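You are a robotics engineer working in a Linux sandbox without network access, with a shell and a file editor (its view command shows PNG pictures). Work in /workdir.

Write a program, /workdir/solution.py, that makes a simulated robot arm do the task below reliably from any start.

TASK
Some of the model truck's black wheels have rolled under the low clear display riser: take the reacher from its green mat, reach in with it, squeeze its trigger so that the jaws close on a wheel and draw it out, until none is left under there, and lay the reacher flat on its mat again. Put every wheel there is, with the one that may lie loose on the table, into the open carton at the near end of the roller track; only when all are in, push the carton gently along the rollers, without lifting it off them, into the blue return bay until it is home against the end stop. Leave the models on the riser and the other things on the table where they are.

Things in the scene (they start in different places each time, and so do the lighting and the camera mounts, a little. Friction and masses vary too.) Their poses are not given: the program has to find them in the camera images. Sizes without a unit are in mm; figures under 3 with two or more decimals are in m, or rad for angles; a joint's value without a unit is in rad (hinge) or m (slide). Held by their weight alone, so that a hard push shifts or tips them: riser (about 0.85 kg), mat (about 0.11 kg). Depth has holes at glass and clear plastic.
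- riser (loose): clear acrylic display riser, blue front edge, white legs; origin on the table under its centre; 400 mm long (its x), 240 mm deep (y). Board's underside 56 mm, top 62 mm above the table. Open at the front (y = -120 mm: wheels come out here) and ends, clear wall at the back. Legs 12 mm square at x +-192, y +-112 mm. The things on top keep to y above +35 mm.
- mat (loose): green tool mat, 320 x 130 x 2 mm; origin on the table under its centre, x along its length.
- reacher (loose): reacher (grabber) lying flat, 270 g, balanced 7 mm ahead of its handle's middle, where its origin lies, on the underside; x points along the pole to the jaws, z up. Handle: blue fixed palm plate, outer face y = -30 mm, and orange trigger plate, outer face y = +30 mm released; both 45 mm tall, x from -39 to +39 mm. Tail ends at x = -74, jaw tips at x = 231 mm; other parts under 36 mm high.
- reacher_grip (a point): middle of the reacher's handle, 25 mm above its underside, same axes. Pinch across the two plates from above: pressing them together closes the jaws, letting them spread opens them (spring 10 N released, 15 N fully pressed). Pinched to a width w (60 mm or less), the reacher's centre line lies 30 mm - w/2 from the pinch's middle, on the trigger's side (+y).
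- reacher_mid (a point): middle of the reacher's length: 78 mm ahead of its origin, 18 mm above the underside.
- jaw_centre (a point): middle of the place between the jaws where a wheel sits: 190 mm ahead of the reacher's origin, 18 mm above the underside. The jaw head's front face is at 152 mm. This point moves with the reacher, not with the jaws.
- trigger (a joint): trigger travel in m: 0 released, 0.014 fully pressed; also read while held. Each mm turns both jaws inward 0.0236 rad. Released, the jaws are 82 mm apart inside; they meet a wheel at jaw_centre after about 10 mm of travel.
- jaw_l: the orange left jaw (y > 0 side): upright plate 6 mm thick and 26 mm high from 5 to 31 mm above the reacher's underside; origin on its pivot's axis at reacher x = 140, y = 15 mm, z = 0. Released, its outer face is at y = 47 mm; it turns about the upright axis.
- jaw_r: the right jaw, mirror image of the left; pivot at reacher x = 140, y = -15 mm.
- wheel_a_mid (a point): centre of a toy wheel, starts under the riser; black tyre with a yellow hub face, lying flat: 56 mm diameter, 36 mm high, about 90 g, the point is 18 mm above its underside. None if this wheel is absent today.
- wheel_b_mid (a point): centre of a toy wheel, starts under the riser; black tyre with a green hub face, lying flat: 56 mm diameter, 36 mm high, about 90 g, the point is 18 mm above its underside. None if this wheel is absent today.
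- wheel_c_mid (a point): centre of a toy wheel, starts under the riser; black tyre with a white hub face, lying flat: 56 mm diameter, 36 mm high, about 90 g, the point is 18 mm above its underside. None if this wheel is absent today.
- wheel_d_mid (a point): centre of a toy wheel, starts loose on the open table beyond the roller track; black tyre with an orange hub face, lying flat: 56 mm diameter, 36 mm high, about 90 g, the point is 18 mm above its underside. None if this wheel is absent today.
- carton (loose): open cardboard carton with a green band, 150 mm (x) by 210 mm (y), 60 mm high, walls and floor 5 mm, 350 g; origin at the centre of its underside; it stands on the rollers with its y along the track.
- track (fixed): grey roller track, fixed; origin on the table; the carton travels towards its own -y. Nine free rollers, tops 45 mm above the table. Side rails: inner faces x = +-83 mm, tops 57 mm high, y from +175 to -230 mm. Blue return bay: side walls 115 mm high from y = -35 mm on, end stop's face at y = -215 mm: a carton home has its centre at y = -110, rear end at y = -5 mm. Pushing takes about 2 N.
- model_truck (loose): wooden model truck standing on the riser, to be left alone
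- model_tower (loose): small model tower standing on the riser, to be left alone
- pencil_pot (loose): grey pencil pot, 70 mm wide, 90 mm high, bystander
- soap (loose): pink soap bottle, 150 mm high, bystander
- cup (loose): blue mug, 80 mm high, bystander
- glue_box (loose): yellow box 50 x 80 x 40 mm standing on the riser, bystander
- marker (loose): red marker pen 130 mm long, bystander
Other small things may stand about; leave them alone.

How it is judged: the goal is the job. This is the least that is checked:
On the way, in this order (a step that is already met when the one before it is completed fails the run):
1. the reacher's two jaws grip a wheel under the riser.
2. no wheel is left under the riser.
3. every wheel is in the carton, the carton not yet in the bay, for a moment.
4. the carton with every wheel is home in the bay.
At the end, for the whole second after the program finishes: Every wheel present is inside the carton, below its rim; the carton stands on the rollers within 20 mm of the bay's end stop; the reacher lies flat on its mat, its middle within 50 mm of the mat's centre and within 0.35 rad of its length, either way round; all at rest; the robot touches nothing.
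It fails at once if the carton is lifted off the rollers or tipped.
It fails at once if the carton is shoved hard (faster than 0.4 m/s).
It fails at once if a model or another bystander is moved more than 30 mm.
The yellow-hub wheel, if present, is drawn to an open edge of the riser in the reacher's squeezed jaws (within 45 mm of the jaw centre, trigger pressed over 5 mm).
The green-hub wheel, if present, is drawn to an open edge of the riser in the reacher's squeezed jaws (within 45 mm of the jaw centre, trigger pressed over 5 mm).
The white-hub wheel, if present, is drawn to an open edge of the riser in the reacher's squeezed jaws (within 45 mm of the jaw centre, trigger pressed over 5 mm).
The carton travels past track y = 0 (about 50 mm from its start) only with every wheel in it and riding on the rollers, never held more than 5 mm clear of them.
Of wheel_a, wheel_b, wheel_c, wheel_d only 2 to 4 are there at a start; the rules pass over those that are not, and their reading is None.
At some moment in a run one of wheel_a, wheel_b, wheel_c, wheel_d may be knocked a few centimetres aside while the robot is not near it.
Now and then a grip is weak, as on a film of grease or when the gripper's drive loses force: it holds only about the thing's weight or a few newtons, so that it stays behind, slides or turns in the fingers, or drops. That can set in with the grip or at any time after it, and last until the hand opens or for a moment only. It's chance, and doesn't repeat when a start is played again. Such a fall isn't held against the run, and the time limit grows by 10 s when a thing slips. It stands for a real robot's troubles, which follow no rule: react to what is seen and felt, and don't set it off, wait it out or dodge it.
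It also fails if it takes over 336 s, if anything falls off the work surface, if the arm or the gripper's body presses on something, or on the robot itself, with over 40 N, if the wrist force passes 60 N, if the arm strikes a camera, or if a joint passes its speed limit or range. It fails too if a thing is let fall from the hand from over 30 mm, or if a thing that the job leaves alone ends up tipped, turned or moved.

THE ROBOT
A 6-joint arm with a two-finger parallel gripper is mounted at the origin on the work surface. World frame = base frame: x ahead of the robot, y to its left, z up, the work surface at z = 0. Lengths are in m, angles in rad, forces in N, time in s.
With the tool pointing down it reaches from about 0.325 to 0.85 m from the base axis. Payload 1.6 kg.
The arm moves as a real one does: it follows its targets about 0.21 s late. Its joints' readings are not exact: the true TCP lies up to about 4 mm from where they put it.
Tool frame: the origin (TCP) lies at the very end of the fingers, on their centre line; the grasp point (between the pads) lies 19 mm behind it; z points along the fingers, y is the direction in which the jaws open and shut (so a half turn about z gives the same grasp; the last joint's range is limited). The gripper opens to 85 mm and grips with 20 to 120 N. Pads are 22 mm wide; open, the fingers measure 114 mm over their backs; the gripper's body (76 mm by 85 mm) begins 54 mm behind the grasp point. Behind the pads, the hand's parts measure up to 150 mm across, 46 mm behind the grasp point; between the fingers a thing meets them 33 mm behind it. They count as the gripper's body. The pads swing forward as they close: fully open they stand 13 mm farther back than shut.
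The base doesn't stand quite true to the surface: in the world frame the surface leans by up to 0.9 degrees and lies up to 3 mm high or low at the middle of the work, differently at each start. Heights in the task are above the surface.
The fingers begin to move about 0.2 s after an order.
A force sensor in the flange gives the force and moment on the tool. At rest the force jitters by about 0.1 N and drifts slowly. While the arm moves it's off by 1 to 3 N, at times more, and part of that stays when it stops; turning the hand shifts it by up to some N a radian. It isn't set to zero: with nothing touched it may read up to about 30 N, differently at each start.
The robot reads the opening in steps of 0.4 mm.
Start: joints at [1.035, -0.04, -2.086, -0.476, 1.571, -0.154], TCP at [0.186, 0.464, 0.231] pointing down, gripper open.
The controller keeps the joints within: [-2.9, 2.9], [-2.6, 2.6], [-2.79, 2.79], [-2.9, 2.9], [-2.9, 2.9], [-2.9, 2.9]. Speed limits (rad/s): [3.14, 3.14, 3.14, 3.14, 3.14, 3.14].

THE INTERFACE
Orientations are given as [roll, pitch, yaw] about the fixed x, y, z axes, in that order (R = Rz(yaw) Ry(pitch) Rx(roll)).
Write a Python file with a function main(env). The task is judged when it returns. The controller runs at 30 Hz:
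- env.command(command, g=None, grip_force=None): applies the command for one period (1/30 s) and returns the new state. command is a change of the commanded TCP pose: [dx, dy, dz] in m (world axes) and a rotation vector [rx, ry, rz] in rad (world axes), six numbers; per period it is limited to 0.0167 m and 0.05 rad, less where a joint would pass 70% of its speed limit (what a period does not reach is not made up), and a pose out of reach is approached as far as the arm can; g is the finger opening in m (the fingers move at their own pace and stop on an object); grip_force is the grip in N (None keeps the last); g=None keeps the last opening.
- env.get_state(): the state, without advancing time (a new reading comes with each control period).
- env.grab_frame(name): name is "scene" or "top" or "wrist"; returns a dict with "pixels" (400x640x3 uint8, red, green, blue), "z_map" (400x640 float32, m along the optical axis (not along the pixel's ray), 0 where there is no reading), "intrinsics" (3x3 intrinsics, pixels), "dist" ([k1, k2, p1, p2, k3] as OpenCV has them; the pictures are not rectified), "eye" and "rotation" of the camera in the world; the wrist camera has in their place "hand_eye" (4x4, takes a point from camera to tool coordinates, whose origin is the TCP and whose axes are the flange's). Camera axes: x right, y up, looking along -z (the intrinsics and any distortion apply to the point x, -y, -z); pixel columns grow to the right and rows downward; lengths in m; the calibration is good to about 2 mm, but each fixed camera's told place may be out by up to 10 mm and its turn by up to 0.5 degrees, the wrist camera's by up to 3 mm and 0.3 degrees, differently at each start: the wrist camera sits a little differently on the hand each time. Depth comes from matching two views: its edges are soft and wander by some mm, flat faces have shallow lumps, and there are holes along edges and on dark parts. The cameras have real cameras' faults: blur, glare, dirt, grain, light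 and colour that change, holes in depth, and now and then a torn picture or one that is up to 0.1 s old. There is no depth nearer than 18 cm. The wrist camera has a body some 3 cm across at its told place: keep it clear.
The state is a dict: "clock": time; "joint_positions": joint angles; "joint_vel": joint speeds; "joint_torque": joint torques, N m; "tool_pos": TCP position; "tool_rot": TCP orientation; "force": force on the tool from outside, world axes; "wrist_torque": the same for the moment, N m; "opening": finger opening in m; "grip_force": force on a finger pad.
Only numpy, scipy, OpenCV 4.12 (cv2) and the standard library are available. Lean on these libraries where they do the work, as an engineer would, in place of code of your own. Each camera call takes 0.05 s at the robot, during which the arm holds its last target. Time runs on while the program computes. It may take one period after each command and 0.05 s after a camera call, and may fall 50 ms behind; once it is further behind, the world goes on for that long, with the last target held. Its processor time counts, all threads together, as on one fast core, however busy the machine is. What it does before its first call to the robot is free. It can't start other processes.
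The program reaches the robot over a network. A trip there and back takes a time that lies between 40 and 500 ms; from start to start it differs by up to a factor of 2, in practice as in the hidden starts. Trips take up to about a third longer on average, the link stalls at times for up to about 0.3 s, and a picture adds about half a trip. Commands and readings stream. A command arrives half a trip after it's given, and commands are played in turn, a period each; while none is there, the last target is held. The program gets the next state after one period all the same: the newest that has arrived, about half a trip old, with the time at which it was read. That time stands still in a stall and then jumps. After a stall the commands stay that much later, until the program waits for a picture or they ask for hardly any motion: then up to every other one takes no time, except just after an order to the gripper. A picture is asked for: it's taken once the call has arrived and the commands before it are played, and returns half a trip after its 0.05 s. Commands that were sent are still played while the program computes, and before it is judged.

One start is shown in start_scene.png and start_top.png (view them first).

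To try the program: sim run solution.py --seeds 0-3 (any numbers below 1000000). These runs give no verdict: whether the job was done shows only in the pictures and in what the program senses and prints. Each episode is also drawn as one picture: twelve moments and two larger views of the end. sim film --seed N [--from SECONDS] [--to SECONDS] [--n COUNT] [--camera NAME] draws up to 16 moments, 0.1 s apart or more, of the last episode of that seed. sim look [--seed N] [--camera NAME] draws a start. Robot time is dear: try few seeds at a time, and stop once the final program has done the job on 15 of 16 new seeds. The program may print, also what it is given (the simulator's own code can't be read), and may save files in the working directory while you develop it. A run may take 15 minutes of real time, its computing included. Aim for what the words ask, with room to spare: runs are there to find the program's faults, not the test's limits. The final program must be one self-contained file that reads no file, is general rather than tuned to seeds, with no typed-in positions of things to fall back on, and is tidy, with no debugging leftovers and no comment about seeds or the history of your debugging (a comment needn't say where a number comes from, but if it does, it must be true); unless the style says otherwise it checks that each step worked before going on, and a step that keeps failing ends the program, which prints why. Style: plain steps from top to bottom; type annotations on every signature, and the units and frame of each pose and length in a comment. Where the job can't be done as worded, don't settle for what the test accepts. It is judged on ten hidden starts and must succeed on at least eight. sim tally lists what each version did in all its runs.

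View /workdir/start_scene.png

View /workdir/start_top.png

```bash
cd /workdir; ls -la; sim --help; sim run --help; sim look --help; sim film --help; nproc; python3 -c "import numpy,scipy,cv2,sys;print(sys.version,numpy.__version__,scipy.__version__,cv2.__version__)"; python3 -c "import matplotlib"
```

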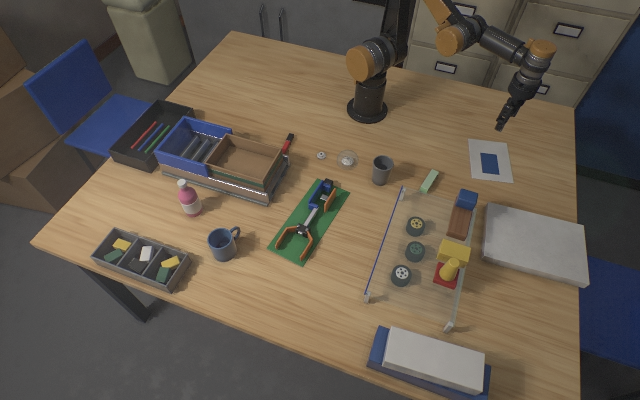

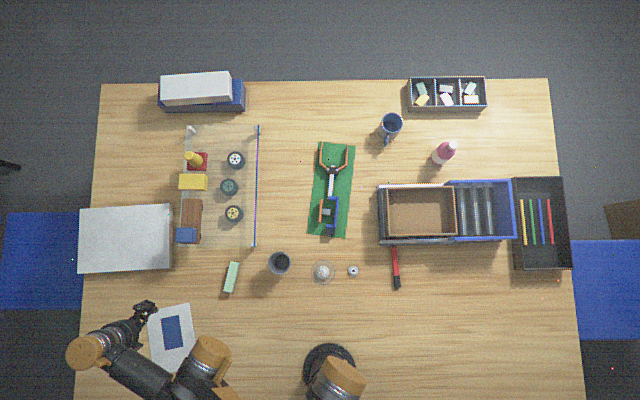

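```text
total 824
drwxr-xr-x  3 agent agent   4096 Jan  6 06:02 .
drwxr-xr-x 23 root  root    4096 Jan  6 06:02 ..
drwxr-xr-x  2 agent agent   4096 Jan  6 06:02 pics
-rw-r--r--  1 agent agent 343042 Jan  1  1970 start_scene.png
-rw-r--r--  1 agent agent 484108 Jan  1  1970 start_top.png
usage: sim [-h] {run,look,film,tally} ...

positional arguments:
  {run,look,film,tally}

options:
  -h, --help            show this help message and exit
usage: sim run [-h] [--seeds SEEDS] [--film] program

positional arguments:
  program

options:
  -h, --help     show this help message and exit
  --seeds SEEDS
  --film
usage: sim look [-h] [--seed SEED] [--camera CAMERA]

options:
  -h, --help       show this help message and exit
  --seed SEED
  --camera CAMERA
usage: sim film [-h] [--seed SEED] [--from START] [--to STOP] [--n N]
                [--camera CAMERA]

options:
  -h, --help       show this help message and exit
  --seed SEED
  --from START
  --to STOP
  --n N
  --camera CAMERA
4
3.13.15 (main, Aug  5 2026, 12:25:43) [GCC 15.3.0] 2.3.5 1.16.1 4.12.0
Traceback (most recent call last):
  File "<string>", line 1, in <module>
    import matplotlib
ModuleNotFoundError: No module named 'matplotlib'
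```

```bash
cd /workdir; for s in 0 1 2 3 4 5; do sim look --seed $s --camera top; done; ls pics; sim tally
```

```text
picture: /workdir/pics/look_1.png
picture: /workdir/pics/look_2.png
picture: /workdir/pics/look_3.png
picture: /workdir/pics/look_4.png
picture: /workdir/pics/look_5.png
picture: /workdir/pics/look_6.png
look_1.png
look_2.png
look_3.png
look_4.png
look_5.png
look_6.png
no runs yet
```

```bash
cd /workdir; python3 -c "
import cv2,numpy as np
im=[cv2.imread(f'pics/look_{i}.png') for i in range(1,7)]
print(im[0].shape)
cv2.imwrite('m.png',np.vstack([np.hstack(im[i:i+2]) for i in (0,2,4)]))"
```

View /workdir/m.png

```text
(400, 640, 3)
```

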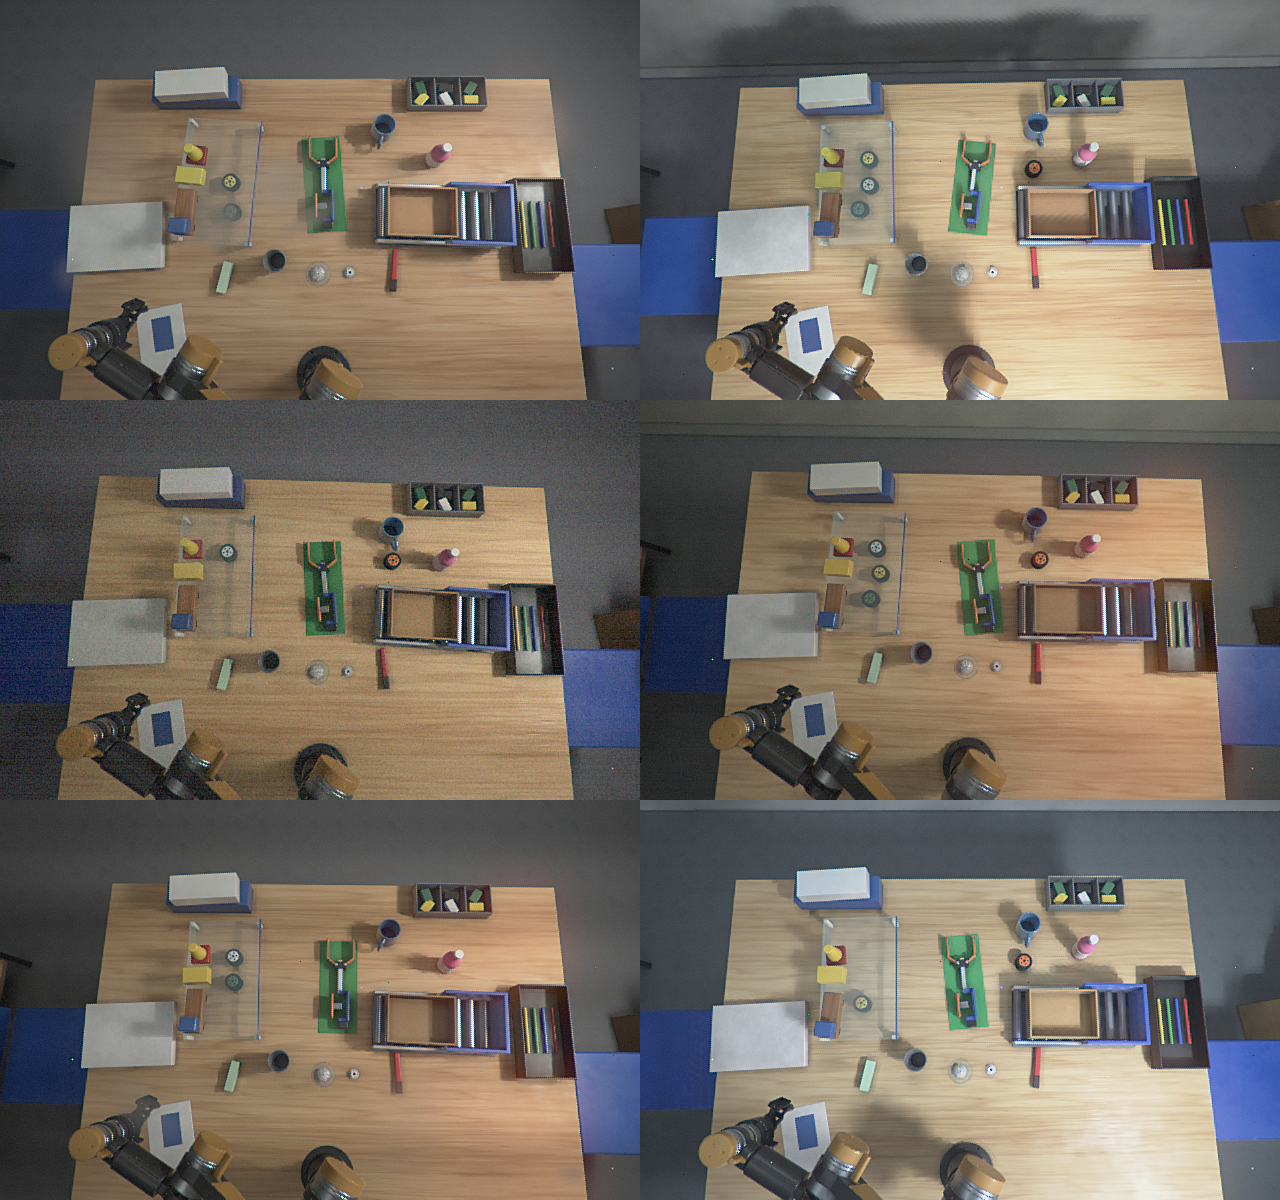

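```bash
cd /workdir; mkdir -p d; cat > probe0.py <<'E'
import numpy as np, pickle, time, os
from scipy.spatial.transform import Rotation as Rot
def main(env):
    s=env.get_state(); print(s)
    out={'s':s}
    for n in ('top','scene','wrist'):
        f=env.grab_frame(n); out[n]=f
        print(n,env.get_state()['clock'],{k:v for k,v in f.items() if k not in('pixels','z_map')})
    print([a for a in dir(env) if not a.startswith('_')])
    pickle.dump(out,open('d/p0.pkl','wb'))
    for i in range(30):
        s=env.command([0,0,0.003 if i<10 else 0,0,0,0]); print(s['clock'],s['tool_pos'],s['force'])
E
sim run probe0.py --seeds 1
```

```text
seed 1: ran (2.81 s)
  peaks (forces smoothed over 0.04 s; joint_speed as a share of its limit): {'wrist_N': 0.51, 'joint_speed': 0.08}
  printed:
    {'clock': 0.0, 'joint_positions': array([ 1.03636629, -0.03796795, -2.08635538, -0.47341647,  1.57190222,
           -0.15378361]), 'joint_vel': array([-2.40882235e-04,  1.10266275e-04, -3.57354708e-05,  2.11031323e-04,
            8.23333738e-04,  5.48489426e-04]), 'joint_torque': array([-1.84376278e-01, -1.49967427e+01,  1.97846325e+01, -4.31276082e+00,
            8.69588021e-03,  1.66096754e-02]), 'tool_pos': array([0.18525137, 0.46385595, 0.22990816]), 'tool_rot': array([-3.13986034,  0.00395596,  1.19015102]), 'force': array([  2.06708908, -14.16137174,  -6.29624262]), 'wrist_torque': array([-0.14243068,  0.06282944, -0.16947362]), 'grip_force': 0.0, 'opening': 0.08523800000000001}
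    top 0.125 {'intrinsics': array([[366.35,   0.  , 321.98],
           [  0.  , 366.46, 193.03],
           [  0.  ,   0.  ,   1.  ]]), 'dist': array([-0.0326 ,  0.03686, -0.00016, -0.00024, -0.01284]), 'eye': array([0.35515323, 0.02029951, 1.21355789]), 'rotation': array([ 0.16660062,  0.00586757, -1.59061135])}
    scene 0.275 {'intrinsics': array([[384.21666667,   0.        , 321.66666667],
           [  0.        , 384.09444444, 199.23888889],
           [  0.        ,   0.        ,   1.        ]]), 'dist': array([ 7.630e-03, -4.988e-02, -9.000e-05, -4.700e-04,  3.309e-02]), 'eye': array([1.21111146, 0.22866622, 1.00958933]), 'rotation': array([ 0.62738558, -0.01062497,  1.87604867])}
    wrist 0.4333 {'intrinsics': array([[268.51333333,   0.        , 319.5       ],
           [  0.        , 268.51333333, 199.5       ],
           [  0.        ,   0.        ,   1.        ]]), 'dist': array([0., 0., 0., 0., 0.]), 'hand_eye': array([[-8.19583131e-04,  9.58867208e-01,  2.83853845e-01,
             7.24366208e-02],
           [ 9.99999538e-01,  6.43206686e-04,  7.14568277e-04,
             1.72955329e-02],
           [ 5.02599398e-04,  2.83854300e-01, -9.58867292e-01,
            -1.43425504e-01],
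           [ 0.00000000e+00,  0.00000000e+00,  0.00000000e+00,
             1.00000000e+00]])}
    ['PlanningError', 'command', 'get_state', 'grab_frame']
    0.4667 [0.18527811 0.46388452 0.22996748] [  2.00691353 -13.82764757  -6.0446783 ]
    0.5 [0.18526304 0.46384924 0.22991999] [  2.26140792 -14.22516375  -6.00067217]
    0.5333 [0.18527905 0.46384065 0.22991879] [  1.79708087 -13.85698615  -6.52051335]
    0.5667 [0.18525949 0.46386925 0.2299599 ] [  2.20899914 -14.01374062  -6.25772023]
    0.6 [0.18533616 0.46400768 0.23022372] [  2.23421607 -14.07245524  -6.67919878]
    0.6333 [0.18536312 0.46398358 0.23082897] [  2.11526685 -13.66163208  -7.32819936]
    0.6667 [0.18532729 0.4639977  0.23206495] [  2.1545544  -13.41326384  -7.47922716]
    0.7 [0.1853873  0.46406222 0.23384019] [  2.15717526 -14.00120768  -7.962942  ]
    0.7333 [0.18544252 0.46416371 0.23609274] [  1.35634178 -13.46328311  -8.01245512]
    0.7667 [0.18551139 0.4642528  0.23860671] [  2.583709   -13.04066251  -7.11361255]
    0.8 [0.18557831 0.46433079 0.24131495] [  1.98664333 -14.12550579  -6.67196826]
    0.8333 [0.18563561 0.46440169 0.24413596] [  2.07660101 -13.5726803   -6.25346355]
    0.8667 [0.18567247 0.46444695 0.24691491] [  1.917946   -13.60172749  -6.85354881]
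    0.9 [0.18577671 0.46442465 0.24972119] [  2.29713423 -13.29850447  -6.23977119]
    0.9333 [0.18590921 0.46447403 0.25239982] [  1.2816842  -13.20270296  -6.60248433]
    0.9667 [0.18600222 0.46453375 0.25472216] [  2.30611833 -13.35213323  -6.14598623]
    1.0 [0.18606375 0.46450365 0.25652261] [  2.07956998 -13.98734833  -4.96381157]
    1.0333 [0.18611034 0.46441404 0.25779543] [  1.98738735 -14.52079273  -5.19712877]
    1.0667 [0.18610847 0.46431843 0.25872472] [  2.1099601  -14.37438074  -6.25024058]
    1.1 [0.18613536 0.46425053 0.25942859] [  2.04885583 -14.35484143  -6.37583319]
    1.1333 [0.18611562 0.4641488  0.25983634] [  2.45475618 -13.978218    -6.4438348 ]
    1.1667 [0.18614247 0.46407943 0.26018228] [  2.21729714 -13.61350996  -6.55124525]
    1.2 [0.1861583  0.46403979 0.26045947] [  2.34207432 -13.60049039  -6.36978688]
    1.2333 [0.18614226 0.46401505 0.26062124] [  2.1526746  -13.7051069   -6.26812553]
    1.2667 [0.18620211 0.46398139 0.260756  ] [  2.41951773 -13.86055606  -5.67077251]
    1.3 [0.18622349 0.46395126 0.26085764] [  2.3852379  -13.91470807  -5.84309931]
    1.3333 [0.18621668 0.46395244 0.26091609] [  2.4522779  -13.62171312  -5.82548229]
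    1.3667 [0.18619903 0.46396892 0.26100635] [  2.14806348 -13.84670424  -5.64534758]
    1.4 [0.18626899 0.4639454  0.26105072] [  2.33192951 -13.92757079  -5.59017815]
    1.4333 [0.1862426  0.46395865 0.26111136] [  2.88185111 -13.58876921  -6.16377538]
seed 1 drawn, picture: /workdir/pics/film_1_1.png
1 run
```

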